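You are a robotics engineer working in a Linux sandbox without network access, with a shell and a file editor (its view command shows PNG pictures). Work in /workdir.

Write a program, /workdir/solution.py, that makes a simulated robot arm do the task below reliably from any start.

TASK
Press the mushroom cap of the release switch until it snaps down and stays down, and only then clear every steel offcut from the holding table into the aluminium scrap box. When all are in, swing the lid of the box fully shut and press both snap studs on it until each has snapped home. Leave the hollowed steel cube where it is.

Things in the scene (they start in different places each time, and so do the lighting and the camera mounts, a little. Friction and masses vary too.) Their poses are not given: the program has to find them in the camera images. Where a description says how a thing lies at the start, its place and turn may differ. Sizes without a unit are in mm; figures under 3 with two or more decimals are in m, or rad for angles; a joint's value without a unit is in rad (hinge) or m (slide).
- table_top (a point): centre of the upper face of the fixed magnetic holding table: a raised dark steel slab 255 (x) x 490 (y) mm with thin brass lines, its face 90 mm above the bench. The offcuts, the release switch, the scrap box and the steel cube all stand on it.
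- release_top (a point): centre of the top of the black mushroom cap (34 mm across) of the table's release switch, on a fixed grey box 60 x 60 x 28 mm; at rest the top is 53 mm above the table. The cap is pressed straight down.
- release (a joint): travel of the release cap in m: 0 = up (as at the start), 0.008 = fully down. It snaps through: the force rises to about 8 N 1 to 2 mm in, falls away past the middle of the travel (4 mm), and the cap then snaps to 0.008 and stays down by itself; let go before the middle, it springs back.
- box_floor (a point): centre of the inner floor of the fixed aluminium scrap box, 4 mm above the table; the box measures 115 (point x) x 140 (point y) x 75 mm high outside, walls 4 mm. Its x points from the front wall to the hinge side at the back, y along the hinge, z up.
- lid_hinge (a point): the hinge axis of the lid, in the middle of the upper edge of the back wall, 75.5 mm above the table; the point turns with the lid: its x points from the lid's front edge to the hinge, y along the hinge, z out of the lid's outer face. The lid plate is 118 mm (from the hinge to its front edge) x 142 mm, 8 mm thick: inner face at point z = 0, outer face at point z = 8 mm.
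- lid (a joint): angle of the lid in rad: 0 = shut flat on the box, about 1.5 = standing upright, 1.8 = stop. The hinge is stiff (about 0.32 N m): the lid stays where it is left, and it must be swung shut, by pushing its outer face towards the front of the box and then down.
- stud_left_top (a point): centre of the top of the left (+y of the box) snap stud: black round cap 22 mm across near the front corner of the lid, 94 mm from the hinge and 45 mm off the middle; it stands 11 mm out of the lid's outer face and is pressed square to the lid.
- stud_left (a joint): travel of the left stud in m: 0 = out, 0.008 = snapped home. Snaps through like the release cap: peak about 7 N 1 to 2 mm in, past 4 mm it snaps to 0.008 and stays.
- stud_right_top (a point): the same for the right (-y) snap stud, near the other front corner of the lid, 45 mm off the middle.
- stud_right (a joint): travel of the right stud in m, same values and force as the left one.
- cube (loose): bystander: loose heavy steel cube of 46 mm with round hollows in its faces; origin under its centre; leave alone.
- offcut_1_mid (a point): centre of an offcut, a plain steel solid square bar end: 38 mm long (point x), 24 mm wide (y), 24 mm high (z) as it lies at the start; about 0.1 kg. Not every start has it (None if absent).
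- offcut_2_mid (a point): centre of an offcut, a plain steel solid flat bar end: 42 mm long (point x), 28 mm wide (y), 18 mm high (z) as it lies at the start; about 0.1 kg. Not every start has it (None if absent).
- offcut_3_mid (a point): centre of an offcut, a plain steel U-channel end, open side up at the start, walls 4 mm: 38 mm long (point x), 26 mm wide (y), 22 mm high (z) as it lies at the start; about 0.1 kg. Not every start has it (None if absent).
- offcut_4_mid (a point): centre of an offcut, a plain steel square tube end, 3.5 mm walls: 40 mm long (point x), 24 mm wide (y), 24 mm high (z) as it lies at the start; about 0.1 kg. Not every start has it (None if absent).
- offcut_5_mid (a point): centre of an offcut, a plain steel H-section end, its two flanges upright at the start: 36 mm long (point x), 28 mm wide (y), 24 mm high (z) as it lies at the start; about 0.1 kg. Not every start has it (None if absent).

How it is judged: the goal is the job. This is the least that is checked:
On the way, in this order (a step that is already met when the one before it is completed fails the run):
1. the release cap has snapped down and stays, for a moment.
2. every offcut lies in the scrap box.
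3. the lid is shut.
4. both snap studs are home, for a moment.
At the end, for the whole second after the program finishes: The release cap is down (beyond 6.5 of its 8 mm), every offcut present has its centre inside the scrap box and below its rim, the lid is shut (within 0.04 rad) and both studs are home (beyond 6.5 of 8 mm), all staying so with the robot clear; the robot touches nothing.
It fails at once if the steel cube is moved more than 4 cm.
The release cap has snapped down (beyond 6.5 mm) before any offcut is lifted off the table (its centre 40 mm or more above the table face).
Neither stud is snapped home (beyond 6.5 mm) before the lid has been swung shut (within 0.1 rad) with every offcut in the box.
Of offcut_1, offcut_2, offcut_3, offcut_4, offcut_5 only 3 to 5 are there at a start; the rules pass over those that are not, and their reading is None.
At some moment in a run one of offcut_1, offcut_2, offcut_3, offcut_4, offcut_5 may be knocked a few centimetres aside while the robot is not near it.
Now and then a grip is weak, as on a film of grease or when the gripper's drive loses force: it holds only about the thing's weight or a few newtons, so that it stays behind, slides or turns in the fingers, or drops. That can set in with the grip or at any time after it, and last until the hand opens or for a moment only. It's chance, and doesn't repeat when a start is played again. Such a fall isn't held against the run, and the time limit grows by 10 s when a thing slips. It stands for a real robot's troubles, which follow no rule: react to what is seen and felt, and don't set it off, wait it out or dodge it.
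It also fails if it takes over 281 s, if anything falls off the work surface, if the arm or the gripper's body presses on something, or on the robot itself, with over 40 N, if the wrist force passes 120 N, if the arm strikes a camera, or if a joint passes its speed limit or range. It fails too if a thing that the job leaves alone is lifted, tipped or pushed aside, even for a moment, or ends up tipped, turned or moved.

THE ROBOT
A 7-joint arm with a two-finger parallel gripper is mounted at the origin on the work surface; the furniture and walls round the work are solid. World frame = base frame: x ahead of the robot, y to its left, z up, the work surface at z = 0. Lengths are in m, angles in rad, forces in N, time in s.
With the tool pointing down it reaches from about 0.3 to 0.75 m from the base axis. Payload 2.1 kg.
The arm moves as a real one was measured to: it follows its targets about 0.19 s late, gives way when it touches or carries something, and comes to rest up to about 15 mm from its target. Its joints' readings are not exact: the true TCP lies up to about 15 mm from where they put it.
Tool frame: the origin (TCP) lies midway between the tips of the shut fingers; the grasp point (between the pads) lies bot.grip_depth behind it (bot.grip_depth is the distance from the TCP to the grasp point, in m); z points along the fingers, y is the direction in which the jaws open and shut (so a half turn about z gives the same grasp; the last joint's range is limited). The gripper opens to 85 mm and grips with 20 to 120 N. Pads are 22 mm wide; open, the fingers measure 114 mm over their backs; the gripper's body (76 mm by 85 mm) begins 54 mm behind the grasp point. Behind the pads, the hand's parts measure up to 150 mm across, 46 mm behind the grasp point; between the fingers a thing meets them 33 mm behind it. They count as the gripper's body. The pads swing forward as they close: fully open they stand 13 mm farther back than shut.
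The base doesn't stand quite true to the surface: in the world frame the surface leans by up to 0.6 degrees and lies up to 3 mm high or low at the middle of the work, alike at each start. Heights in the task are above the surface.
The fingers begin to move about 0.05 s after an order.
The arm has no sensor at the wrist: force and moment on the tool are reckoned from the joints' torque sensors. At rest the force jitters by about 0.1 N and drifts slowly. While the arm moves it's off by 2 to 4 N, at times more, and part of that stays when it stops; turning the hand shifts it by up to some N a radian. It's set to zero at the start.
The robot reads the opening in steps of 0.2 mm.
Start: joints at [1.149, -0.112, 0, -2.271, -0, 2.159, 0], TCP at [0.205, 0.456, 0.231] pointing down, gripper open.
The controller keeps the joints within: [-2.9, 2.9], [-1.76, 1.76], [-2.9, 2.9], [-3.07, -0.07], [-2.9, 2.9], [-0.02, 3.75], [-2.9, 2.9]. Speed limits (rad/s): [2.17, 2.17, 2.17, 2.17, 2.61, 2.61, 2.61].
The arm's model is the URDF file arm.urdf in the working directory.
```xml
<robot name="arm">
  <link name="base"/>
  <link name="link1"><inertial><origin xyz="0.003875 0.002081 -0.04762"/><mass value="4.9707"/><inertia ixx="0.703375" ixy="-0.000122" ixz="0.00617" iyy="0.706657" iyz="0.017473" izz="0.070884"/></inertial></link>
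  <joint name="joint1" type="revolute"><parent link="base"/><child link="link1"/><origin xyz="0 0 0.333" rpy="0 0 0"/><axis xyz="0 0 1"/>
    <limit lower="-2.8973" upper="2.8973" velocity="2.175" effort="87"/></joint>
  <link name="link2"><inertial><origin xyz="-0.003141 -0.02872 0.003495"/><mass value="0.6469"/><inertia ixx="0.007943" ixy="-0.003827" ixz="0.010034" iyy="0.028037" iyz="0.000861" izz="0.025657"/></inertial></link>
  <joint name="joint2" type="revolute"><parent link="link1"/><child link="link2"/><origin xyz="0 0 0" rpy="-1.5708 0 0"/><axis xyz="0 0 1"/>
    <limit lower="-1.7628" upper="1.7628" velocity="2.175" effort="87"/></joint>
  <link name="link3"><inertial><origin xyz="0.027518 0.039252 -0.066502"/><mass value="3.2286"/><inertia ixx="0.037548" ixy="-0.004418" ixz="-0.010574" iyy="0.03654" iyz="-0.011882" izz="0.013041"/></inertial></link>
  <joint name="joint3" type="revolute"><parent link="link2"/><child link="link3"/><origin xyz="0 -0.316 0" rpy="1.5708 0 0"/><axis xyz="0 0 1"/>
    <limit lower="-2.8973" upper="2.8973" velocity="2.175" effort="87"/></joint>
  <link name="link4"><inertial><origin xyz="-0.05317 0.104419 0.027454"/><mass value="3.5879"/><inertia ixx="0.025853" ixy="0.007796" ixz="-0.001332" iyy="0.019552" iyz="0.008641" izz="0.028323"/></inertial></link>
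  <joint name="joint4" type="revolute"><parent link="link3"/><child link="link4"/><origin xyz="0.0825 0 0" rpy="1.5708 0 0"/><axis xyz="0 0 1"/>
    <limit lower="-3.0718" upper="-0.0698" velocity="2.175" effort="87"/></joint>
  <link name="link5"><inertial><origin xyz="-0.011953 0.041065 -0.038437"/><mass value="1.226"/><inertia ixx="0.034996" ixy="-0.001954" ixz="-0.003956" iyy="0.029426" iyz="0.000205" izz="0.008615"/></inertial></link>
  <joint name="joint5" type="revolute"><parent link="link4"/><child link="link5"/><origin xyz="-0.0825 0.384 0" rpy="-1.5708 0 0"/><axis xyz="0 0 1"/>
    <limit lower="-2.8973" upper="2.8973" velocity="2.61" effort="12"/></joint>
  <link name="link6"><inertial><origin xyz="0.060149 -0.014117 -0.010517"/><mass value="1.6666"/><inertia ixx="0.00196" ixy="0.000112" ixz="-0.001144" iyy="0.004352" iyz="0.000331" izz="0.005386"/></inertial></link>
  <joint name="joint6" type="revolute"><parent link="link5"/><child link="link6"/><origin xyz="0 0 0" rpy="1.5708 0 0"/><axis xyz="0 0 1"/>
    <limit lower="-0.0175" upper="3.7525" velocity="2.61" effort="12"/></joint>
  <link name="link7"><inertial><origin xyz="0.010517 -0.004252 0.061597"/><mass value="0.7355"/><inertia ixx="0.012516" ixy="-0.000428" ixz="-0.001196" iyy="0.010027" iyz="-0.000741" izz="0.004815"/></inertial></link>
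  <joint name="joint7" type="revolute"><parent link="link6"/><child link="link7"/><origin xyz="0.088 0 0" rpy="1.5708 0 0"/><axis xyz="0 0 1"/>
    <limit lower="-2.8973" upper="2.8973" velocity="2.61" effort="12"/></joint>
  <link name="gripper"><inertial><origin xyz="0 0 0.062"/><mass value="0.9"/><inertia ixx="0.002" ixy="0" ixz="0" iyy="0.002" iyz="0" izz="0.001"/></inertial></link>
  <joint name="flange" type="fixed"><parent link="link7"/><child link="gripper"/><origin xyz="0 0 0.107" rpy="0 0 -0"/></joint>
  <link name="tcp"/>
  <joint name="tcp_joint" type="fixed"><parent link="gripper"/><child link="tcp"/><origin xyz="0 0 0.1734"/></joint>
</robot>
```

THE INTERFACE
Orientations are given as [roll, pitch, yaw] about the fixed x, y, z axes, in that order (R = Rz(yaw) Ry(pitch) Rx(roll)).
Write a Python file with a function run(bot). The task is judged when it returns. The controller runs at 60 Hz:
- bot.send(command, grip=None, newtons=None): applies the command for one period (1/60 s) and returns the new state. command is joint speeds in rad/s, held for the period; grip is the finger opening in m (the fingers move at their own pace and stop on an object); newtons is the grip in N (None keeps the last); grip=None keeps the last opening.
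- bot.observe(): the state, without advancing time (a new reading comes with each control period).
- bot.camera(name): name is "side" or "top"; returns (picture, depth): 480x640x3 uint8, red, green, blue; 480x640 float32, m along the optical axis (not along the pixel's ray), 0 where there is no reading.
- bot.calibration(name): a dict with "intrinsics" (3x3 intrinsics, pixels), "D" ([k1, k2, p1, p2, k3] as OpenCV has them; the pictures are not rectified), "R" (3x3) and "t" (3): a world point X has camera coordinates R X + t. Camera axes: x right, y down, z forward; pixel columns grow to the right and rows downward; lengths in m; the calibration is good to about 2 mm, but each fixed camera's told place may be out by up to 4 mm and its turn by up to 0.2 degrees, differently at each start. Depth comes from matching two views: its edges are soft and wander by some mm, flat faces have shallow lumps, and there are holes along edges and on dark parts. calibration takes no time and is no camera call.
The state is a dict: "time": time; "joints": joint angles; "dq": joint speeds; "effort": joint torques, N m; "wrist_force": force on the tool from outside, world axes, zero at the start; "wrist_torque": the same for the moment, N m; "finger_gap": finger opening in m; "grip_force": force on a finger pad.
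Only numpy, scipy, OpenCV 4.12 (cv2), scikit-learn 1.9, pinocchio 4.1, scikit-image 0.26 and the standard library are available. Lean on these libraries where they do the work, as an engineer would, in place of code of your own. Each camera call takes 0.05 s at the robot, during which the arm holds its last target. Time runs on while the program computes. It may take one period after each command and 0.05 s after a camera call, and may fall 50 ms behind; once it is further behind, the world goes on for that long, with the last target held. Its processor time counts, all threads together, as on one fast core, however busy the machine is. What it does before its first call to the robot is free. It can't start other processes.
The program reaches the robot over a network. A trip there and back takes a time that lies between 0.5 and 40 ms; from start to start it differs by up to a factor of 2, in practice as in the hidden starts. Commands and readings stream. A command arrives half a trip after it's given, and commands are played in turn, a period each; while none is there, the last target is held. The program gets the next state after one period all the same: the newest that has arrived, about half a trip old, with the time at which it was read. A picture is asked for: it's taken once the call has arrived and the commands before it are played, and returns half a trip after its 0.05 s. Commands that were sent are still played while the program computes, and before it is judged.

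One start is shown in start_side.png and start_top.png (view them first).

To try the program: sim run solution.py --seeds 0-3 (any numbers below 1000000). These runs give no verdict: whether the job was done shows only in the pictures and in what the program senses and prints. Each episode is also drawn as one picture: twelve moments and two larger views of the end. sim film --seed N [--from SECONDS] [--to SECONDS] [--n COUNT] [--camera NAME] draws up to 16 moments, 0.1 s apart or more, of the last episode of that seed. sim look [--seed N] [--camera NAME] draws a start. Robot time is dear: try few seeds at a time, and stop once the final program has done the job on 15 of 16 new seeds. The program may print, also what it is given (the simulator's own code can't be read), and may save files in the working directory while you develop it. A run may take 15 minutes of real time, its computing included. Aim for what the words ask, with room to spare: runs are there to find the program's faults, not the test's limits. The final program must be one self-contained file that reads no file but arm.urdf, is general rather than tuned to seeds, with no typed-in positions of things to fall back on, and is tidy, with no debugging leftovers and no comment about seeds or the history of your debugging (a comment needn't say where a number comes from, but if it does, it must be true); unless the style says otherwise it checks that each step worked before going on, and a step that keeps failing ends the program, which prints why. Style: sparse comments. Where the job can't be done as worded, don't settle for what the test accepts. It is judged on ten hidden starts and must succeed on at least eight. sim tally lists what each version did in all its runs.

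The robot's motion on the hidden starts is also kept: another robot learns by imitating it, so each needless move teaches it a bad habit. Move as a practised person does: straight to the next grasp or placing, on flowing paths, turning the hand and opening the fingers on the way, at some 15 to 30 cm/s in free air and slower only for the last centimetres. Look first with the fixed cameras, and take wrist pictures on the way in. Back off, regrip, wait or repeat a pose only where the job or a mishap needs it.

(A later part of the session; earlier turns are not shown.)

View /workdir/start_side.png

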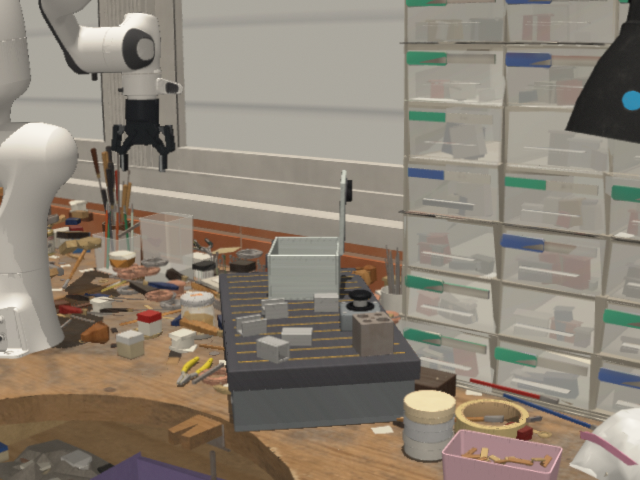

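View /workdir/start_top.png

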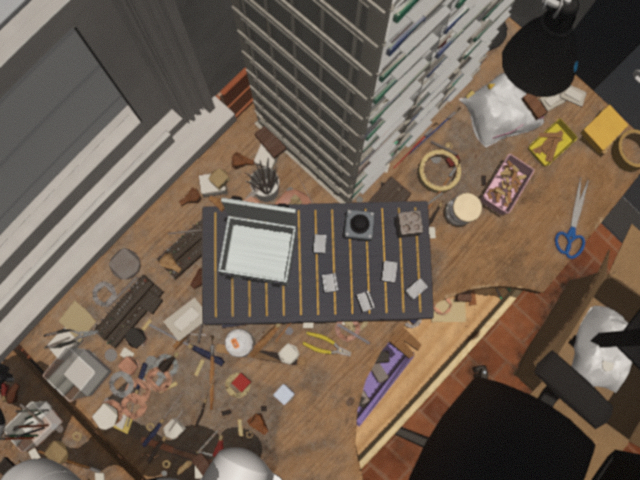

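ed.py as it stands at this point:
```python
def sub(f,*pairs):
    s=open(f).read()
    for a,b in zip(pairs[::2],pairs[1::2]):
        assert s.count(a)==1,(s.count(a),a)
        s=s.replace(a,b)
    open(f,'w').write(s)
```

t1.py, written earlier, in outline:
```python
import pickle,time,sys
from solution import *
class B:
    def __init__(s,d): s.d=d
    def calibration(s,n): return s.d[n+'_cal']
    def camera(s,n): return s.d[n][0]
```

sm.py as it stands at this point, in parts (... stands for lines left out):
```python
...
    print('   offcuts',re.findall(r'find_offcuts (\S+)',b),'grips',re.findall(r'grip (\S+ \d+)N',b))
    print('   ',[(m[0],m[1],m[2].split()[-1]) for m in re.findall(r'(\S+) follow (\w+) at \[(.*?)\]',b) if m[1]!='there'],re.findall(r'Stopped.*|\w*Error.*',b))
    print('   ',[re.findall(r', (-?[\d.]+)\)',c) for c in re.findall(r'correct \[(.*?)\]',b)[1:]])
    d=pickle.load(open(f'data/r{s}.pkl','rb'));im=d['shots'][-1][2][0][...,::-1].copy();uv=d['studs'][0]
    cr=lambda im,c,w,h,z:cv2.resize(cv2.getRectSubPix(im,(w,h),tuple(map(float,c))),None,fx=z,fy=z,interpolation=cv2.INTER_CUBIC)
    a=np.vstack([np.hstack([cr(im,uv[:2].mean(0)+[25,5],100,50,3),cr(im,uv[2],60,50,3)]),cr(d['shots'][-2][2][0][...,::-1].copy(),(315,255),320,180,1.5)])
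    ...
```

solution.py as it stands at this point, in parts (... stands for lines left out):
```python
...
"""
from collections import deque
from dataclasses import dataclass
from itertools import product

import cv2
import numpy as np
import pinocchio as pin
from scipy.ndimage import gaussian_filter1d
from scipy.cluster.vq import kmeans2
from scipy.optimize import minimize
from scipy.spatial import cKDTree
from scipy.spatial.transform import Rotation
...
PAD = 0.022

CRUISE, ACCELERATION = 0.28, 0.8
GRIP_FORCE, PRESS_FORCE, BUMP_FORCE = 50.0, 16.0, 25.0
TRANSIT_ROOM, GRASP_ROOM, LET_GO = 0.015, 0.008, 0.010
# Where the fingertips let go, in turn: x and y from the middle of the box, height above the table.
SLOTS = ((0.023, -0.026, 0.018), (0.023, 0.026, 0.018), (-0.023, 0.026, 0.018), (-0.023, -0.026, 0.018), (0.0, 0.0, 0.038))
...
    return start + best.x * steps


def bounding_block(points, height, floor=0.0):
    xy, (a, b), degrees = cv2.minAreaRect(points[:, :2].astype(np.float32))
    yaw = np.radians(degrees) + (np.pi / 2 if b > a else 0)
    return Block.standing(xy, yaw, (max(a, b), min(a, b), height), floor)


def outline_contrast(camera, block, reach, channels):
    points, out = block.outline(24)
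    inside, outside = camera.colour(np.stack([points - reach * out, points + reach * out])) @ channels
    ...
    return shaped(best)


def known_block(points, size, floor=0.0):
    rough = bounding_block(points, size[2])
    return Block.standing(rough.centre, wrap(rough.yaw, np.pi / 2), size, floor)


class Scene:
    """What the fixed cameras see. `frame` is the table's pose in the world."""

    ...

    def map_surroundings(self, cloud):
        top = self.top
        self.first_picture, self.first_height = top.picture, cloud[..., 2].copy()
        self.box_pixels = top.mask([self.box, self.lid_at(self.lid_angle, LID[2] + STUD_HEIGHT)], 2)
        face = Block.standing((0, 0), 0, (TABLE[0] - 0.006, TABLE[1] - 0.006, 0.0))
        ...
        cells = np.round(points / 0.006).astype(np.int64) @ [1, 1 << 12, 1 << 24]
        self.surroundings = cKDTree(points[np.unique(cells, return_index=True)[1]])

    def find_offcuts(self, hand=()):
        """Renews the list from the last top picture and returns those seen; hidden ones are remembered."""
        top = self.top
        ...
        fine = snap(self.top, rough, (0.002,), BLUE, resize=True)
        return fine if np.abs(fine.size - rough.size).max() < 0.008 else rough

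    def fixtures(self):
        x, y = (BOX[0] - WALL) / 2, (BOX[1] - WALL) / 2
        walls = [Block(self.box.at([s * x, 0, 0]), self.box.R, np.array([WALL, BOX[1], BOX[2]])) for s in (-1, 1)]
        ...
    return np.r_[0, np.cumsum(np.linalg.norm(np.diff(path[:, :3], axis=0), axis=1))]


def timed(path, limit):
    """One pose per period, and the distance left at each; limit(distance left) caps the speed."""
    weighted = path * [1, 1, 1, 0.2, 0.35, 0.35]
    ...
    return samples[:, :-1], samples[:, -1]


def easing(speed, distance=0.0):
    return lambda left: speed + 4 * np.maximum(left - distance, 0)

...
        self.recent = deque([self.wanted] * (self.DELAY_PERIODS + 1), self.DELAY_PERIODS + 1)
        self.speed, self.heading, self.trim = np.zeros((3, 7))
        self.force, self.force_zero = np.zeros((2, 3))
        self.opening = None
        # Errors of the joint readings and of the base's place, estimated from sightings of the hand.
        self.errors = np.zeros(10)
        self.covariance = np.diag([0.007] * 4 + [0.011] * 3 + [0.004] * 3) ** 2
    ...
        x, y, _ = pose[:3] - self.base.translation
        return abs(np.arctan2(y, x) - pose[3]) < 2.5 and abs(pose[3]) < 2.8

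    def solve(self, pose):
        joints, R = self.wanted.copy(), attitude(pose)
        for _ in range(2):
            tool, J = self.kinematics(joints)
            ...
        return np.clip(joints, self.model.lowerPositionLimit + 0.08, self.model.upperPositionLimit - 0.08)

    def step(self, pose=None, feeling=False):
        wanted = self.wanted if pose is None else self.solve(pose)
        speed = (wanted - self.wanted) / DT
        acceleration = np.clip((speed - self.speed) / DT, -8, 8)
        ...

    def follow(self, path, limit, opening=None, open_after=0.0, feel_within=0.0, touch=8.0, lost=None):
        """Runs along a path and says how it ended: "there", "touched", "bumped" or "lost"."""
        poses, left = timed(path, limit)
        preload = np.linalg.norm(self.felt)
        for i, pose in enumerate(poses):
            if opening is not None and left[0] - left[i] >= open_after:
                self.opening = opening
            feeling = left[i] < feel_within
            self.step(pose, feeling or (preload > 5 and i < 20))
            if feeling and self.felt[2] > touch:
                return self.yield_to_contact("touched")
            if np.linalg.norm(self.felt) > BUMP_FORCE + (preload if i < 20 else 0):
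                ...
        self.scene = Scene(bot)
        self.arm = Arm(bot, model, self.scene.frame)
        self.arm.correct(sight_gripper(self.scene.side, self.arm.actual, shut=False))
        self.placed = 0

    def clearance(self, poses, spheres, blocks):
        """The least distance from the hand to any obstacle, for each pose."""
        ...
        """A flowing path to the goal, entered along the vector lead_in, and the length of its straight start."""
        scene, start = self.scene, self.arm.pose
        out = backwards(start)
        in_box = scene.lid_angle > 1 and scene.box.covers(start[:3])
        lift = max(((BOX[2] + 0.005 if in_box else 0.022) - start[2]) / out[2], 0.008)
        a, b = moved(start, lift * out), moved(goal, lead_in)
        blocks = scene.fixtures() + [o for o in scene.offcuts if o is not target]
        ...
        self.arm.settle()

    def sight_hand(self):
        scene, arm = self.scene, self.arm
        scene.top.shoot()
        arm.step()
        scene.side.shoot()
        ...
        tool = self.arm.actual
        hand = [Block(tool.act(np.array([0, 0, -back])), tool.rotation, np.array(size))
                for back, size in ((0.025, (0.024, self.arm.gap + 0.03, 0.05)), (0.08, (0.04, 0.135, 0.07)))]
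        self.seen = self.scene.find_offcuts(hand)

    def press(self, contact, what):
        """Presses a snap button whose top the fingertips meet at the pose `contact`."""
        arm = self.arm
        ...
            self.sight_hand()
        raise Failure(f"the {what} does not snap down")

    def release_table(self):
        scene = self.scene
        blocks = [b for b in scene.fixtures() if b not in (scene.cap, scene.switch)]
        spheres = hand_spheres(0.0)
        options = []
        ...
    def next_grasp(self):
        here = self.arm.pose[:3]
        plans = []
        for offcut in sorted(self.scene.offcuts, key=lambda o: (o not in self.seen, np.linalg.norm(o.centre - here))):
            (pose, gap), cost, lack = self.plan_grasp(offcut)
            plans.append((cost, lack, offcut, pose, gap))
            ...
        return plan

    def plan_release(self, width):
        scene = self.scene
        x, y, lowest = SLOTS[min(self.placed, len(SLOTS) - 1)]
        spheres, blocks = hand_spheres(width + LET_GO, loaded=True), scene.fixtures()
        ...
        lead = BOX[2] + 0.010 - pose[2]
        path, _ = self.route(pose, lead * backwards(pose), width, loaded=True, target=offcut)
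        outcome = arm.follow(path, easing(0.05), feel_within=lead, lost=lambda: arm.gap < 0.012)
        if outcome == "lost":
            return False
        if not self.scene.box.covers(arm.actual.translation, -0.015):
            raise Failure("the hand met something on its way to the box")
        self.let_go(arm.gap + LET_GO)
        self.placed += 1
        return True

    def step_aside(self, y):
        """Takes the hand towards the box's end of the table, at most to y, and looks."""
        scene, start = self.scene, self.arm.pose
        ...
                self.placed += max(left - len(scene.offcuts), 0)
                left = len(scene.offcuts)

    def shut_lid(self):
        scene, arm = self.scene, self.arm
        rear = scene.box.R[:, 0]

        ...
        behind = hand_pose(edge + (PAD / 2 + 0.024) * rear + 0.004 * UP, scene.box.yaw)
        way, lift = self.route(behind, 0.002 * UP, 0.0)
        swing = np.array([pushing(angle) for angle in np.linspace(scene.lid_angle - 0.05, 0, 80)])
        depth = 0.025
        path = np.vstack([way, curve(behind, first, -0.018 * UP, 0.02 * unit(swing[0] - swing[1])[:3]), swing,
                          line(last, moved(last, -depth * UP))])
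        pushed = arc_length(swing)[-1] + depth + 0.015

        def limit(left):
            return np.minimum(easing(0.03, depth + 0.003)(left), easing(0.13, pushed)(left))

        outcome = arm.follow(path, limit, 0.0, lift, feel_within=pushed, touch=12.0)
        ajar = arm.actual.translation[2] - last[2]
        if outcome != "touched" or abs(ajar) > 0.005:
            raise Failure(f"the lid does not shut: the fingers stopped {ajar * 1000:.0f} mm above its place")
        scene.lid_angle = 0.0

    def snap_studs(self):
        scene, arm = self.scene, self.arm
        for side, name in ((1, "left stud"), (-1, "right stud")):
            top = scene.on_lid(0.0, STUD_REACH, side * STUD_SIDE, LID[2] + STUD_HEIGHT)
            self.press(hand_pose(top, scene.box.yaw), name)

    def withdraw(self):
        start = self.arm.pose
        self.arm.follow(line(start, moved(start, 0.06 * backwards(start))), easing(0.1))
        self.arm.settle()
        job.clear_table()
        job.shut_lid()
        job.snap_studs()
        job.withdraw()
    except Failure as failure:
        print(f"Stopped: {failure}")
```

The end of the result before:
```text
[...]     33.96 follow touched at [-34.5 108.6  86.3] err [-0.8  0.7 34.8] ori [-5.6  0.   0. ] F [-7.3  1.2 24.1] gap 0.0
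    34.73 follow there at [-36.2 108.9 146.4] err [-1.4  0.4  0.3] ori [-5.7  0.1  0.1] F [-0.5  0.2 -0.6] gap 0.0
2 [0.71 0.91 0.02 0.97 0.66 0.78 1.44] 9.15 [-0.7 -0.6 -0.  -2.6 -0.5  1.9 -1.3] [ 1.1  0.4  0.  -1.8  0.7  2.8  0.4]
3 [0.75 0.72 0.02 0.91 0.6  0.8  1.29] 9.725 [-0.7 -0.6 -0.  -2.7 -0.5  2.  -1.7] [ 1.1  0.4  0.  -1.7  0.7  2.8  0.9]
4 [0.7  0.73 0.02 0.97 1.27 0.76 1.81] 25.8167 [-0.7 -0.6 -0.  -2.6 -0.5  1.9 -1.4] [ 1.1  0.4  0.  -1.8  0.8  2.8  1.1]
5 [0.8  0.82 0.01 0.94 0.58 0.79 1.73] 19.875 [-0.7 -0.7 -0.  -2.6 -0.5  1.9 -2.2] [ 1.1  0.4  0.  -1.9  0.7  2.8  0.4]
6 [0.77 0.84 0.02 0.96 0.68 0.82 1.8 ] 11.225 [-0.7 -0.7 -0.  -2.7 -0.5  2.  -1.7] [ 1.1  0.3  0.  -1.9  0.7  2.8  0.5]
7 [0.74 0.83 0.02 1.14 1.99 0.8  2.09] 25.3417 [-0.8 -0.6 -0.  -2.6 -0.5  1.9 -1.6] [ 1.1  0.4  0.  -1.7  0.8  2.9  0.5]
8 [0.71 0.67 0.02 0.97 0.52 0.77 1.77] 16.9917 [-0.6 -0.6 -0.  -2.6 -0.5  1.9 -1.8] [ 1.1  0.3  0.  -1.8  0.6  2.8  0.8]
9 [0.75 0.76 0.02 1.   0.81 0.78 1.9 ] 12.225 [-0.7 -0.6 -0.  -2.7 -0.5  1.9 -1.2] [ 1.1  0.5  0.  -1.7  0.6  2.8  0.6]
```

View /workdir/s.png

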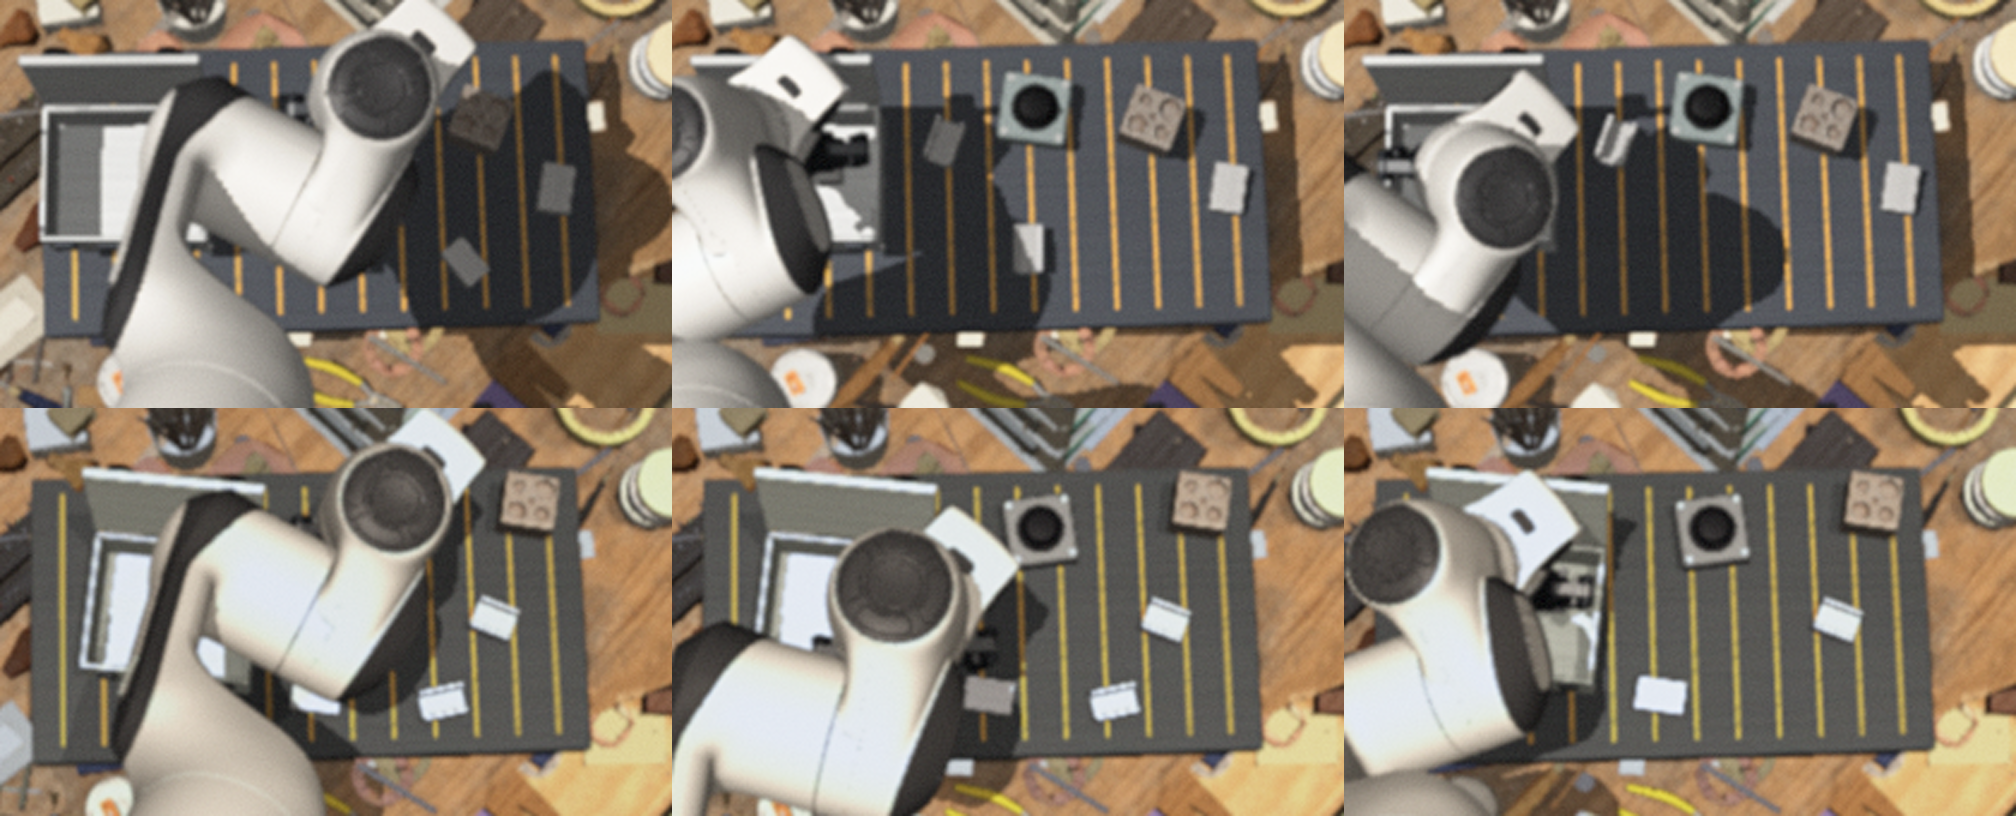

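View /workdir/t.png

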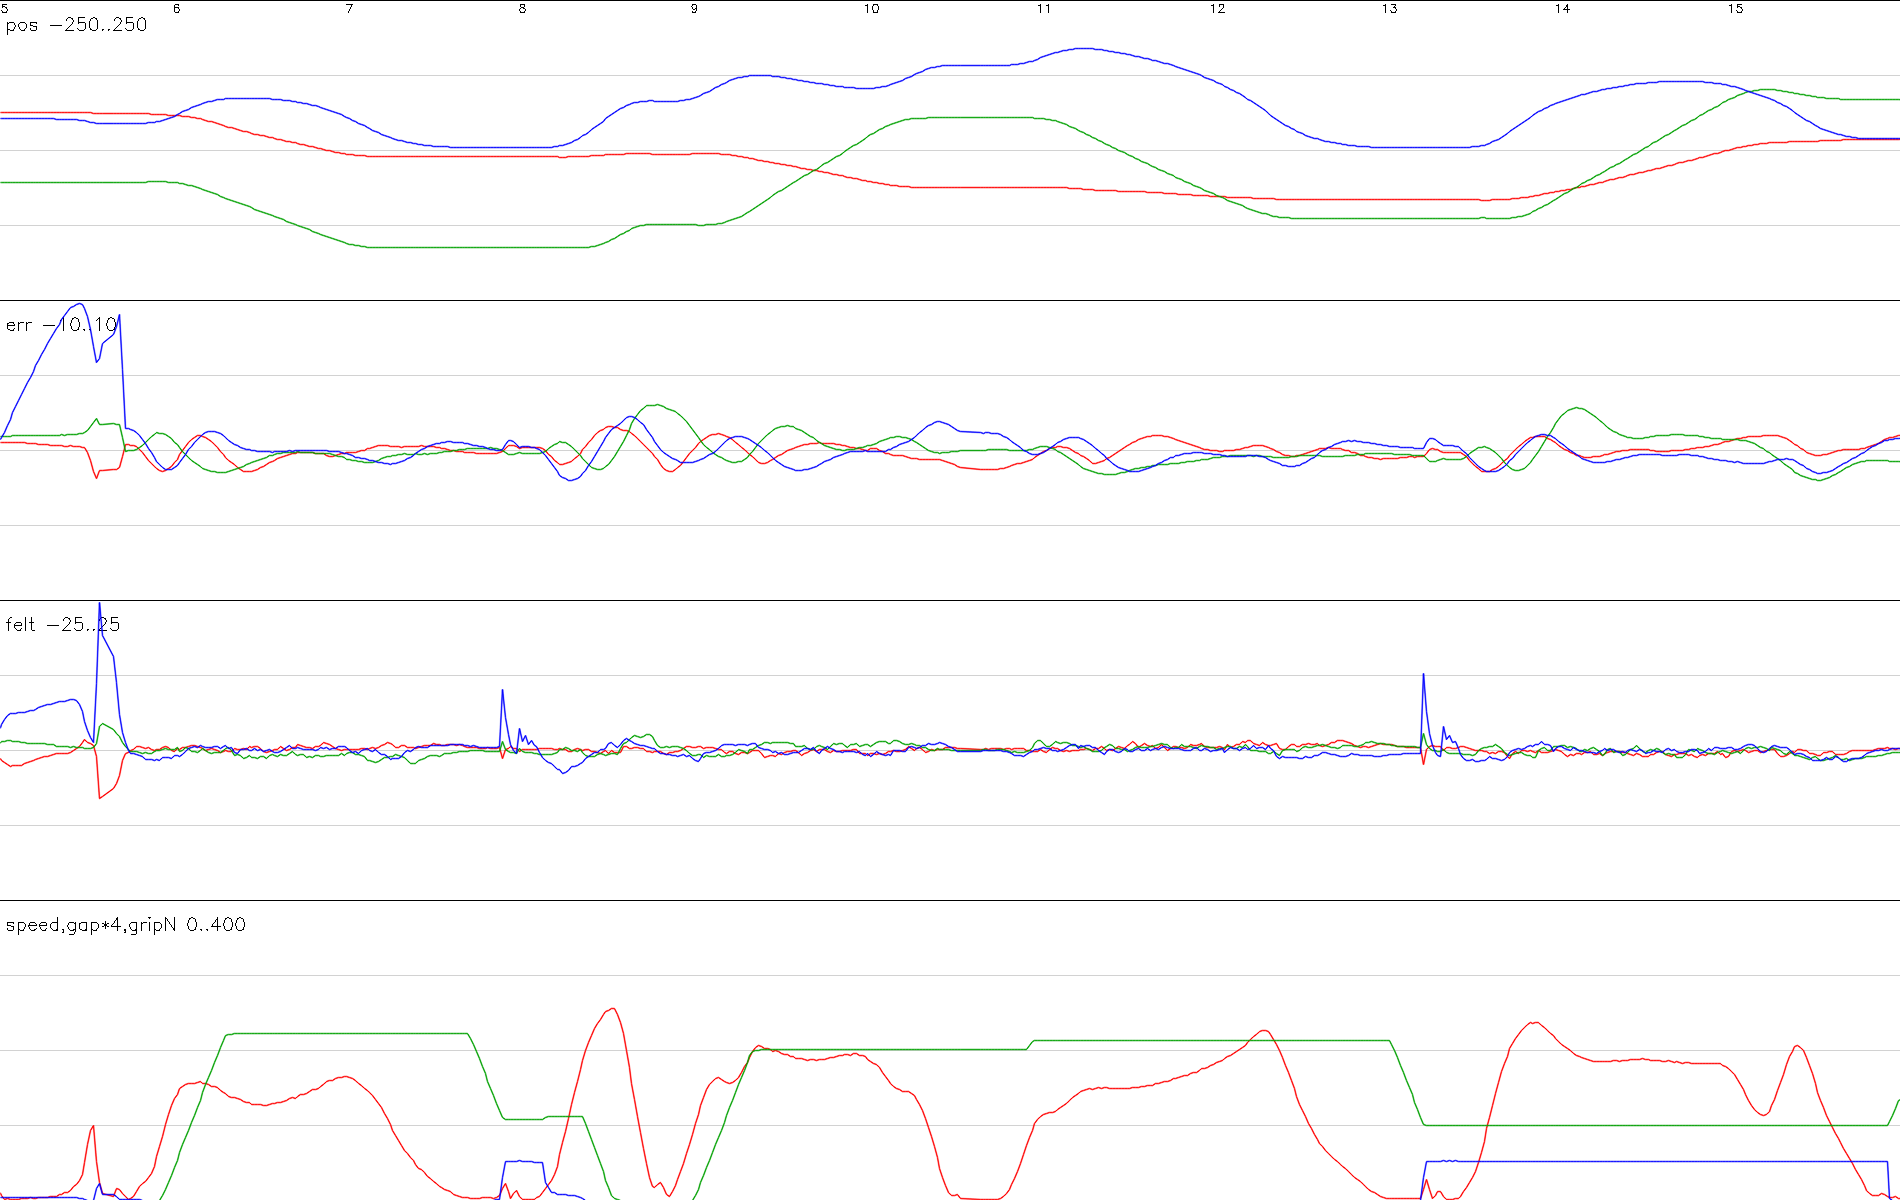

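```bash
cd /workdir; python3 - <<'E'
from ed import sub
def cut(a,b,new):
    s=open('solution.py').read();i=s.index(a);j=s.index(b,i);open('solution.py','w').write(s[:i]+new+s[j:])
cut('    def find_offcuts','    def fixtures','''    def find_offcuts(self, hand=(), expected=0):
        """Renews the list from the last top picture; offcuts that the arm hides are remembered."""
        top = self.top
        z = top.cloud()[..., 2]
        rise = cv2.blur(np.nan_to_num(z - self.first_height), (3, 3))
        hidden = grown(closed(opened(rise > 0.07, 3), 5), 5) | top.mask(hand, 2)

        def covered(block):
            return (top.mask([block], 1) & hidden).any()

        unseen = [old for old in self.offcuts if covered(old)]
        seen = [old for old in self.offcuts if old not in unseen and self.edge_share(*old.outline(10), 0.0025) > 0.7]

        blue = top.picture[..., 2]
        shade = np.minimum(cv2.morphologyEx(blue, cv2.MORPH_OPEN, np.ones((25, 25))), self.table_colour[2])
        pale = (blue > 1.3 * shade + 10) & (blue > 0.75 * top.picture[..., 0])
        likely = (pale | (z > 0.010)) & self.open_table & ~hidden
        seen += self.search(likely, z, seen, covered)
        unseen = [old for old in unseen if all(np.linalg.norm(old.centre - new.centre) > 0.02 for new in seen)]
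        if len(seen + unseen) < expected:
            strayed = (rise > 0.005) & self.nearby & ~self.open_table & ~self.box_pixels & ~hidden
            seen += self.search(strayed, z, seen, covered)
        self.in_view, self.offcuts = seen, seen + unseen

    def edge_share(self, points, out, reach):
        """How much of an outline is paler inside than outside, in light or in shadow."""
        inside, outside = self.top.colour(np.stack([points - reach * out, points + reach * out]))[..., 2]
        return np.tanh(2.5 * np.log((inside + 5) / (outside + 5))).mean(-1)

    def search(self, likely, z, known, covered):
        """Fits offcuts, one by one, to the likely pixels that the known ones do not explain."""
        likely = closed(cv2.blur(likely.astype(np.float32), (3, 3)) > 0.4, 3) & ~self.top.mask(known, 1)
        found = []
        for _ in range(12):
            rest = blobs(opened(likely, 3), 60)
            if not rest:
                break
            offcut, share = self.fit_offcut(rest[0], z)
            pixels = self.top.mask([offcut], 0)
            bulk = np.nansum(z[pixels] - offcut.bottom) / pixels.sum()
            if (share > 0.55 and bulk > 0.004 or share > 0.3 and bulk > 0.010) and not covered(offcut):
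                found.append(offcut)
            likely &= ~grown(pixels, 1)
        return found

    def fit_offcut(self, blob, z):
        heights = z[blob & np.isfinite(z)]
        level = np.percentile(heights, 80) if len(heights) else OFFCUT[2]
        floor = -TABLE_HEIGHT if level < -0.02 else level - OFFCUT[2] if level > 0.044 else 0.0
        height = max(level - floor, OFFCUT[2])
        sparse = np.zeros_like(blob)
        sparse[::2, ::2] = blob[::2, ::2]
        places = self.top.on_level(sparse, floor + height) * [1, 1, 0]

        def shaped(x):
            return Block.standing(x[:2], x[2], (*np.clip(x[3:], 0.016, 0.046), height), floor)

        starts = []
        for size, yaw in product((OFFCUT[:2], OFFCUT[1:]), np.arange(0, np.pi, np.pi / 16)):
            points, out = shaped([0, 0, yaw, *size]).outline(6)
            shares = self.edge_share(points + places[:, None], out, 0.004)
            starts.append((shares.max() + 10 * size[0], [*places[shares.argmax(), :2], yaw, *size]))
        best = climb(lambda x: self.edge_share(*shaped(x).outline(16), 0.002), max(starts)[1], (0.002, 0.002, 0.1, 0.003, 0.003))
        return shaped(best), self.edge_share(*shaped(best).outline(16), 0.003)

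''')
cut('def snap(','def known_block','''def snap(camera, block, reaches, channels=GREY):
    """Moves a block until the outline of its top lies on the picture's edges."""
    def placed(x):
        return Block.standing(x[:2], x[2], block.size, block.bottom)

    best = [*block.centre[:2], block.yaw]
    for reach in reaches:
        steps = (reach, reach, 2 * reach / block.size[:2].max())
        best = climb(lambda x: outline_contrast(camera, placed(x), reach, channels), best, steps)
    return placed(best)


''')
cut('def bounding_block','def outline_contrast','')
cut('def known_block','class Scene','''def known_block(points, size, floor=0.0):
    xy, _, degrees = cv2.minAreaRect(points[:, :2].astype(np.float32))
    return Block.standing(xy, wrap(np.radians(degrees), np.pi / 2), size, floor)


''')
cut('def timed(','def easing','''def timed(path, joint_times, limit):
    """One pose per period, and the distance left at each.

    joint_times is the least time the joints need for each piece; limit(distance left) caps the speed.
    """
    steps = np.diff(path * [1, 1, 1, 0.15, 0.3, 0.3], axis=0)
    keep = np.linalg.norm(steps, axis=1) > 1e-6
    path, steps = path[np.r_[True, keep]], steps[keep]
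    if len(path) < 3:
        return path[-1:], np.zeros(1)
    ds = np.linalg.norm(steps, axis=1)
    left = arc_length(path[::-1])[::-1]
    bend = np.linalg.norm(np.diff(unit(steps), axis=0), axis=1) / np.maximum(ds[1:], 0.001)
    v = np.minimum(np.sqrt(1.3 * ACCELERATION / (bend + 1e-6)), (ds / (joint_times[keep] + 1e-9))[1:])
    v = np.minimum(np.r_[0, v, 0], np.minimum(CRUISE, limit(left)))
    for i in range(len(ds)):
        v[i + 1] = min(v[i + 1], np.sqrt(v[i] ** 2 + 2 * ACCELERATION * ds[i]))
    for i in reversed(range(len(ds))):
        v[i] = min(v[i], np.sqrt(v[i + 1] ** 2 + 2 * ACCELERATION * ds[i]))
    when = np.r_[0, np.cumsum(2 * ds / (v[1:] + v[:-1]))]
    ticks = np.arange(-5 * DT, when[-1] + 8 * DT, DT)
    samples = np.column_stack([np.interp(ticks, when, column) for column in (*path.T, left)])
    samples = gaussian_filter1d(samples, 2.8, axis=0, mode="nearest", radius=7)
    return samples[:, :-1], samples[:, -1]


''')
cut('    def press(','    def release_table','''    def back_off(self, height):
        arm = self.arm
        arm.follow(line(arm.pose, moved(arm.pose, height * UP)), easing(0.08))
        arm.settle()

    def press(self, contact, what):
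        """Presses a snap button whose top the fingertips meet at the pose `contact`."""
        arm = self.arm
        hover, depth = moved(contact, 0.008 * UP), SNAP_TRAVEL + OVERTRAVEL
        for attempt in range(3):
            start = arm.pose
            way = [curve(start, hover, np.zeros(3), 0.003 * UP)]
            if start[2] < contact[2]:
                risen = moved(start, (contact[2] + 0.005 - start[2]) * UP)
                way = [line(start, risen), curve(risen, hover, 0.022 * UP, 0.018 * UP)]
            path = np.vstack(way + [line(hover, moved(contact, -depth * UP))])
            outcome = arm.follow(path, easing(0.03, depth + 0.002), feel_within=depth + 0.007, touch=PRESS_FORCE)
            bottom = arm.actual.translation[2]
            snapped = arm.first_touch - bottom > 0.65 * SNAP_TRAVEL
            off = abs(bottom - (contact[2] - SNAP_TRAVEL))
            if outcome == "touched" and (snapped and off < 0.005 or attempt and off < 0.002):
                return
            self.back_off(0.03)
            self.sight_hand()
        raise Failure(f"the {what} does not snap down")

''')
cut('    def step_aside','    def shut_lid','''    def step_aside(self, distance):
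        """Takes the hand towards the box's end of the table to uncover it, and looks."""
        scene, start = self.scene, self.arm.pose
        end = np.sign(scene.box.centre[1])
        y = end * min(end * start[1] + distance, TABLE[1] / 2 + 0.04)
        goal = hand_pose([min(start[0], scene.box.centre[0] - 0.06), y, 0.13], 0.0)
        way = (start - goal)[:3] * [1, 1, 0]
        if np.linalg.norm(way) > 0.01:
            self.travel(goal, 0.002 * unit(way), 0.04)
        self.look()

    def recount(self):
        """With the whole table in view, an offcut that is nowhere to be seen has fallen into the box."""
        self.step_aside(TABLE[1] + 0.1)
        self.placed += max(self.left - len(self.scene.offcuts), 0)
        self.left = len(self.scene.offcuts)

    def clear_table(self):
        scene, mishaps = self.scene, 0
        self.look()
        while scene.offcuts or self.left > 0:
            if not scene.offcuts:
                self.recount()
                continue
            offcut, pose, gap = self.next_grasp()
            delivered = self.pick(offcut, pose, gap) and self.place(offcut)
            scene.offcuts.remove(offcut)
            if delivered:
                self.left, self.placed, mishaps = self.left - 1, self.placed + 1, 0
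                self.look()
                continue
            mishaps += 1
            self.step_aside(0.18)
            if mishaps == 6:
                raise Failure("an offcut keeps escaping the fingers")
            if len(scene.offcuts) < self.left:
                self.recount()

''')
cut('        outcome = arm.follow(path, limit, 0.0, lift','    def snap_studs','''        outcome = arm.follow(path, limit, 0.0, lift, feel_within=pushed, touch=LID_FORCE)
        for attempt in range(3):
            if attempt:
                self.back_off(0.02)
                self.sight_hand()
                path = line(arm.pose, moved(last, -OVERTRAVEL * UP))
                outcome = arm.follow(path, easing(0.04, 1.0), feel_within=1.0, touch=2 * LID_FORCE)
            ajar = arm.actual.translation[2] - last[2]
            if outcome == "touched" and abs(ajar) < 0.003:
                scene.lid_angle = 0.0
                return
        self.back_off(0.03)
        raise Failure(f"the lid does not shut: the fingers stop {ajar * 1000:.0f} mm above its place")

''')
cut('\n    def withdraw','\n\ndef run','')
sub('solution.py','job.withdraw()','job.back_off(0.06)','from scipy.cluster.vq import kmeans2\n','',
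'self.first_picture, self.first_height = top.picture, cloud[..., 2].copy()','self.first_height = cloud[..., 2]',
'''    def solve(self, pose):
        joints, R = self.wanted.copy(), attitude(pose)''','''    def solve(self, joints, pose):
        joints, R = joints.copy(), attitude(pose)''','self.solve(pose)','self.solve(self.wanted, pose)',
'''        poses, left = timed(path, limit)
''','''        joints = np.array(list(accumulate(path, self.solve, initial=self.wanted))[1:])
        poses, left = timed(path, (np.abs(np.diff(joints, axis=0)) / (0.55 * self.model.velocityLimit)).max(1), limit)
        self.first_touch = -np.inf
''','import product','import accumulate, product',
'''            if feeling and self.felt[2] > touch:''','''            if feeling and self.felt[2] > 3.5:
                self.first_touch = max(self.first_touch, self.actual.translation[2])
            if feeling and self.felt[2] > touch:''',
'        self.opening = None\n','        self.opening, self.first_touch = None, -np.inf\n',
'        self.placed = 0\n','        self.left, self.placed = len(self.scene.offcuts), 0\n',
'self.seen = self.scene.find_offcuts(hand)','self.scene.find_offcuts(hand, self.left)','o not in self.seen','o not in self.scene.in_view',
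'''        if outcome == "lost":
            return False
        if not self.scene.box.covers(arm.actual.translation, -0.015):
            raise Failure("the hand met something on its way to the box")
        self.let_go(arm.gap + LET_GO)
        self.placed += 1
        return True
''','''        tips = arm.actual.translation
        if outcome == "lost":
            return False
        self.let_go(arm.gap + LET_GO)
        return self.scene.box.covers(tips, -0.015) and tips[2] < BOX[2] - 0.015
''',
'''        depth = 0.025
''','','line(last, moved(last, -depth * UP))','line(last, moved(last, -OVERTRAVEL * UP))','[-1] + depth + 0.015','[-1] + OVERTRAVEL + 0.015','easing(0.03, depth + 0.003)','easing(0.03, OVERTRAVEL + 0.003)',
'GRIP_FORCE, PRESS_FORCE, BUMP_FORCE = 50.0, 16.0, 25.0\n','GRIP_FORCE, PRESS_FORCE, LID_FORCE, BUMP_FORCE = 50.0, 16.0, 11.0, 28.0\nOVERTRAVEL = 0.035  # a push is aimed this far beyond its end, as the arm gives way\n',
'''        in_box = scene.lid_angle > 1 and scene.box.covers(start[:3])
''','''        in_box = scene.box.covers(start[:3])
        if not in_box and start[2] > BOX[2] and scene.table.covers(start[:3], 0.08):
            out = unit((goal - start)[:3] + 0.1 * UP)
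''','''        scene, arm = self.scene, self.arm
        for side, name''','''        scene = self.scene
        for side, name''','''                scene.lid_angle = 0.0
''','')
sub('dbg_tail.py','{len(r)}/','{len(s.in_view)}/')
E
cat > t4.py <<'E'
import pickle,sys,time
from solution import *
from t1 import draw
M=pin.buildModelFromUrdf('arm.urdf')
class B:
    def __init__(s,d): s.d=d;s.c={'top':d['shots'][0],'side':d['shots'][1]}
    def calibration(s,n): return s.d[n+'_cal']
    def camera(s,n): return s.c[n][2]
    def observe(s): return s.c['top'][1]
for s in map(int,sys.argv[1:]):
    d=pickle.load(open(f'data/r{s}.pkl','rb'));b=B(d);j=Job(b,M);sc=j.scene;ref=list(sc.offcuts)
    print(s,[(o.size*1e3).round().astype(int).tolist() for o in ref])
    for sh in [x for x in d['shots'] if x[0]=='top'][1:-1]:
        b.c['top']=sh;j.arm.state=sh[1];j.left=0;j.look();keep=sc.offcuts;m=f'{len(sc.in_view)}/{len(keep)} kept {sum(o in ref for o in keep)}'
        sc.offcuts=[];j.left=9;j.look();o=[]
        for n in sc.offcuts:
            r=min(ref,key=lambda r:np.linalg.norm(r.centre-n.centre));o.append('%.0fmm %.0fd %.0fx%.0f %.2f'%(np.linalg.norm((r.centre-n.centre)[:2])*1e3,np.degrees(wrap(r.yaw-n.yaw,np.pi)),*n.size[:2]*1e3,sc.edge_share(*r.outline(10),.0025)))
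        print('   ',m,o);sc.offcuts=keep
E
OMP_NUM_THREADS=1 python3 t4.py 0 1 2 3 4 5 6 7 8 9;  OMP_NUM_THREADS=1 python3 t1.py | grep -v B/R | tail -4
```

```text
0 [[43, 29, 22], [38, 30, 22], [42, 25, 25], [40, 25, 24]]
    1/4 kept 4 ['0mm -1d 40x25 0.95', '209mm 45d 44x21 0.95', '230mm -37d 39x31 0.95', '212mm 35d 39x30 0.95', '117mm 72d 35x26 0.95']
    1/4 kept 4 ['0mm -0d 40x25 0.95', '271mm -17d 39x26 0.02', '192mm 63d 46x24 0.02']
    3/3 kept 3 ['0mm 0d 43x29 0.96', '0mm 0d 38x30 0.94', '0mm 0d 42x26 0.95', '193mm -78d 43x25 -0.01', '223mm -45d 37x26 -0.01']
    3/3 kept 2 ['0mm -0d 42x25 0.95', '0mm -1d 38x30 0.95', '73mm -81d 39x28 -0.00', '459mm -71d 17x16 -0.09', '222mm -44d 43x32 -0.00', '213mm -45d 39x31 -0.00']
    2/2 kept 1 ['0mm -0d 42x25 0.95', '101mm 78d 37x27 0.01', '123mm -25d 46x34 0.01']
    1/1 kept 0 ['100mm 8d 35x23 -0.01', '222mm -45d 41x32 -0.01']
    0/0 kept 0 ['201mm 49d 43x23 -0.00', '217mm -10d 33x16 -0.00', '203mm 36d 42x25 -0.00', '219mm -44d 38x31 -0.00']
1 [[39, 25, 22], [37, 29, 22], [43, 29, 22], [38, 28, 22], [44, 16, 22]]
    2/5 kept 4 ['0mm -0d 43x29 0.93', '1mm -4d 43x16 0.39', '168mm 26d 21x16 0.39', '158mm 56d 38x27 0.93']
    2/5 kept 4 ['0mm -0d 43x29 0.93', '0mm -3d 43x16 0.39', '229mm -22d 44x29 0.01', '330mm 31d 38x17 0.39']
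    5/5 kept 3 ['0mm -0d 39x25 0.95', '0mm 1d 37x29 0.92', '0mm 1d 38x28 0.82', '1mm -1d 43x16 0.39', '140mm 44d 37x16 0.82', '263mm 37d 44x26 0.82', '119mm -40d 39x27 0.01']
    3/3 kept 2 ['0mm -1d 39x25 0.94', '0mm -0d 38x28 0.82', '3mm -3d 40x21 0.39']
    3/3 kept 1 ['0mm 1d 39x29 0.82', '1mm -5d 42x16 0.38', '140mm 38d 39x19 0.82', '189mm 38d 34x27 0.01', '238mm 64d 42x26 0.01']
    2/2 kept 0 ['0mm -5d 43x16 0.40', '139mm 44d 38x16 0.00', '257mm -68d 28x21 0.00', '276mm 35d 46x26 0.00']
2 [[43, 30, 22], [40, 26, 22], [41, 29, 22]]
    2/3 kept 3 ['0mm 1d 43x30 0.91', '0mm 0d 40x26 0.93', '413mm -8d 34x21 0.04', '252mm 30d 44x23 0.91', '420mm -84d 43x33 0.04', '148mm -58d 42x25 0.91']
    2/3 kept 3 ['0mm 1d 44x30 0.91', '0mm 0d 39x25 0.92', '249mm -15d 39x25 0.11']
    4/4 kept 2 ['0mm 0d 43x30 0.94', '16mm 83d 46x16 0.94', '95mm 40d 44x26 -0.03', '1mm 1d 40x28 0.87', '242mm -53d 39x31 0.94', '118mm -16d 40x25 0.87']
    2/2 kept 2 ['0mm 0d 43x30 0.94', '0mm -1d 42x28 0.96', '235mm 58d 37x27 0.94']
    1/1 kept 1 ['0mm -2d 42x28 0.93', '230mm 57d 37x26 -0.02', '243mm -41d 37x21 -0.02']
    0/0 kept 0 ['230mm 25d 38x22 0.18']
3 [[40, 26, 24], [43, 26, 22], [37, 30, 22], [37, 35, 22]]
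    0/4 kept 4 ['200mm 67d 39x27 -0.04', '332mm 12d 41x18 0.24', '282mm -51d 41x23 0.24']
    0/4 kept 4 []
    2/2 kept 2 ['0mm -0d 42x26 0.95', '0mm -0d 38x30 0.94', '155mm 6d 41x27 0.95']
    1/1 kept 1 ['0mm 1d 38x30 0.94', '92mm 44d 25x23 -0.00', '152mm -74d 36x37 -0.00']
    0/0 kept 0 ['242mm 64d 41x28 -0.02', '147mm -25d 38x31 0.40', '140mm 70d 37x24 0.40']
4 [[44, 30, 22], [39, 25, 25], [39, 28, 22], [42, 25, 22]]
    0/4 kept 4 ['133mm -46d 40x30 0.81', '166mm 58d 35x27 0.81']
    1/4 kept 4 ['0mm 0d 39x28 0.94', '152mm 60d 34x27 0.64', '228mm 13d 44x25 0.37']
    3/3 kept 3 ['0mm -1d 44x30 0.96', '0mm -0d 39x25 0.96', '0mm 0d 42x25 0.95']
    2/2 kept 2 ['0mm -0d 42x25 0.95', '140mm -41d 35x31 0.95']
    1/1 kept 1 ['0mm -1d 44x30 0.96', '236mm -68d 25x19 0.96', '128mm 87d 31x16 0.02']
    0/0 kept 0 ['191mm 69d 35x26 0.03', '233mm -70d 24x18 0.03', '90mm -19d 43x29 -0.03']
5 [[43, 30, 22], [38, 30, 22], [42, 26, 23]]
    0/3 kept 3 ['221mm 61d 41x27 0.97', '155mm 38d 43x23 -0.05', '260mm 30d 35x29 0.97']
    0/3 kept 3 ['156mm -66d 40x24 -0.02', '147mm -52d 42x31 -0.02', '116mm -52d 43x27 -0.02', '116mm 32d 42x23 -0.02']
    2/2 kept 2 ['0mm -0d 44x30 0.97', '0mm -0d 42x26 0.96', '191mm 47d 35x24 0.97']
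    1/1 kept 1 ['0mm -0d 42x26 0.97', '73mm 28d 37x29 0.04', '173mm 17d 36x21 0.97', '183mm -83d 43x20 0.04']
    0/0 kept 0 ['174mm 14d 36x20 -0.06']
6 [[38, 30, 22], [43, 29, 22], [39, 28, 22]]
    3/4 kept 3 ['0mm -0d 43x29 0.97', '0mm -0d 39x28 0.93', '234mm -7d 42x20 0.46', '251mm -50d 37x28 0.93']
    4/5 kept 3 ['0mm 0d 43x29 0.97', '0mm 0d 39x28 0.92', '234mm -6d 42x22 0.45', '225mm -4d 33x30 0.45', '237mm -45d 46x16 0.92']
    2/4 kept 2 ['0mm -0d 43x29 0.97', '0mm 1d 38x30 0.94', '218mm -59d 34x34 0.94', '191mm 42d 38x24 0.02', '213mm -37d 37x25 0.02']
    1/3 kept 1 ['0mm -0d 43x29 0.97', '237mm -47d 46x16 0.00', '247mm 41d 40x30 0.00']
    0/2 kept 0 ['164mm -81d 37x26 0.01', '337mm -79d 39x24 0.01', '237mm -48d 46x16 0.01', '227mm -49d 38x28 0.01', '107mm 37d 41x23 0.01', '294mm 35d 37x16 0.01']
7 [[43, 29, 22], [41, 26, 25], [38, 29, 22], [39, 25, 22], [45, 39, 22]]
    2/5 kept 5 ['0mm -0d 41x26 0.96', '0mm -1d 39x26 0.96', '407mm 72d 21x23 -0.11', '141mm -44d 42x30 0.05', '183mm 58d 34x30 -0.11', '231mm 60d 39x29 -0.11']
    1/5 kept 5 ['0mm 0d 41x26 0.96', '160mm 84d 46x23 0.09', '138mm 51d 34x26 -0.06', '138mm -33d 42x28 0.09']
    3/3 kept 3 ['0mm 0d 41x26 0.95', '0mm -0d 43x29 0.95', '0mm -1d 37x30 0.93', '144mm -46d 39x31 0.40', '138mm 52d 34x24 0.95', '148mm -38d 42x30 0.95']
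    2/2 kept 2 ['0mm -0d 43x29 0.95', '0mm 0d 41x26 0.95', '231mm 46d 35x27 0.95', '145mm 59d 30x24 0.39', '156mm 83d 46x22 0.39']
    1/1 kept 1 ['0mm 0d 43x29 0.95', '145mm 59d 30x24 0.40', '112mm -22d 39x26 0.40', '158mm 78d 40x24 0.40']
    1/1 kept 0 ['1mm -1d 44x36 0.40', '142mm 58d 44x24 0.40', '140mm 53d 35x27 0.01']
8 [[44, 30, 22], [40, 28, 22], [38, 30, 22]]
    2/3 kept 3 ['0mm 0d 41x28 0.97', '0mm -0d 38x30 0.97', '186mm -47d 46x25 0.97', '272mm -69d 35x28 0.97']
    2/3 kept 3 ['0mm 0d 40x28 0.97', '0mm -0d 38x30 0.97', '250mm -72d 36x32 0.97', '495mm -73d 27x16 0.64', '322mm 20d 42x16 0.64', '342mm 23d 43x25 0.64']
    2/3 kept 3 ['2mm -1d 38x30 0.95', '0mm -0d 40x28 0.97', '186mm -58d 37x21 0.95', '237mm 41d 38x18 0.95', '162mm 88d 18x17 0.95']
    2/2 kept 2 ['0mm -1d 44x30 0.98', '1mm -1d 38x30 0.95', '341mm -77d 38x28 0.98', '306mm 5d 36x21 0.95', '122mm 29d 42x24 0.95']
    1/1 kept 0 ['71mm -1d 38x31 0.00', '234mm 43d 38x18 0.00', '187mm -58d 38x23 0.00']
    0/0 kept 0 ['360mm 69d 45x25 0.13', '344mm -77d 39x28 0.13', '122mm 79d 40x22 -0.02']
9 [[38, 30, 22], [44, 29, 22], [40, 26, 22]]
    1/3 kept 3 ['0mm -1d 40x26 0.96', '337mm -18d 42x25 0.37', '312mm 75d 36x24 0.37']
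    1/3 kept 3 ['0mm -1d 40x26 0.96', '315mm 79d 37x29 0.43']
    2/2 kept 2 ['0mm -0d 38x30 0.96', '0mm 0d 44x29 0.97', '261mm 76d 36x34 -0.01', '204mm 70d 35x28 -0.01']
    3/3 kept 1 ['0mm -0d 44x29 0.97', '93mm 14d 40x28 0.97', '111mm 35d 44x26 -0.00', '278mm -26d 38x16 -0.00']
    2/2 kept 0 ['93mm 14d 40x28 0.01', '111mm 35d 44x26 0.00', '291mm 73d 46x16 0.00']
    1/1 kept 0 ['111mm 35d 44x26 0.02', '243mm -26d 38x32 0.00', '235mm 75d 39x28 0.02']
    1/1 kept 0 ['162mm 83d 35x37 0.01', '249mm -10d 39x27 0.01', '237mm 75d 36x27 0.01', '291mm -2d 40x28 0.01']
10 0.70 0.056 [ 476.3 -177.6   87.6] [ 0.  -0.1 -0.2] lid 1.66 shift [-1.7 -3.8] 30914 [(44, 25, 26), (39, 25, 25), (37, 30, 22), (40, 27, 22)]
11 1.03 0.495 [ 469.2 -180.    92. ] [-0.1 -0.2  0.3] lid 1.72 shift [5.4 0.8] 32051 [(40, 26, 22), (39, 29, 22), (38, 31, 22)]
12 0.70 0.090 [ 475.5 -176.9   87.7] [-0.2 -0.2 -0.1] lid 1.53 shift [-5.2  2. ] 31689 [(44, 30, 22), (42, 26, 23), (38, 30, 22), (40, 28, 22), (40, 26, 23), (35, 27, 22)]
13 0.69 0.065 [ 477.  -181.9   91.5] [-0.2 -0.3  0.5] lid 1.74 shift [-2.3  2.3] 30165 [(43, 29, 22), (38, 30, 22), (42, 26, 24), (39, 28, 22)]
```

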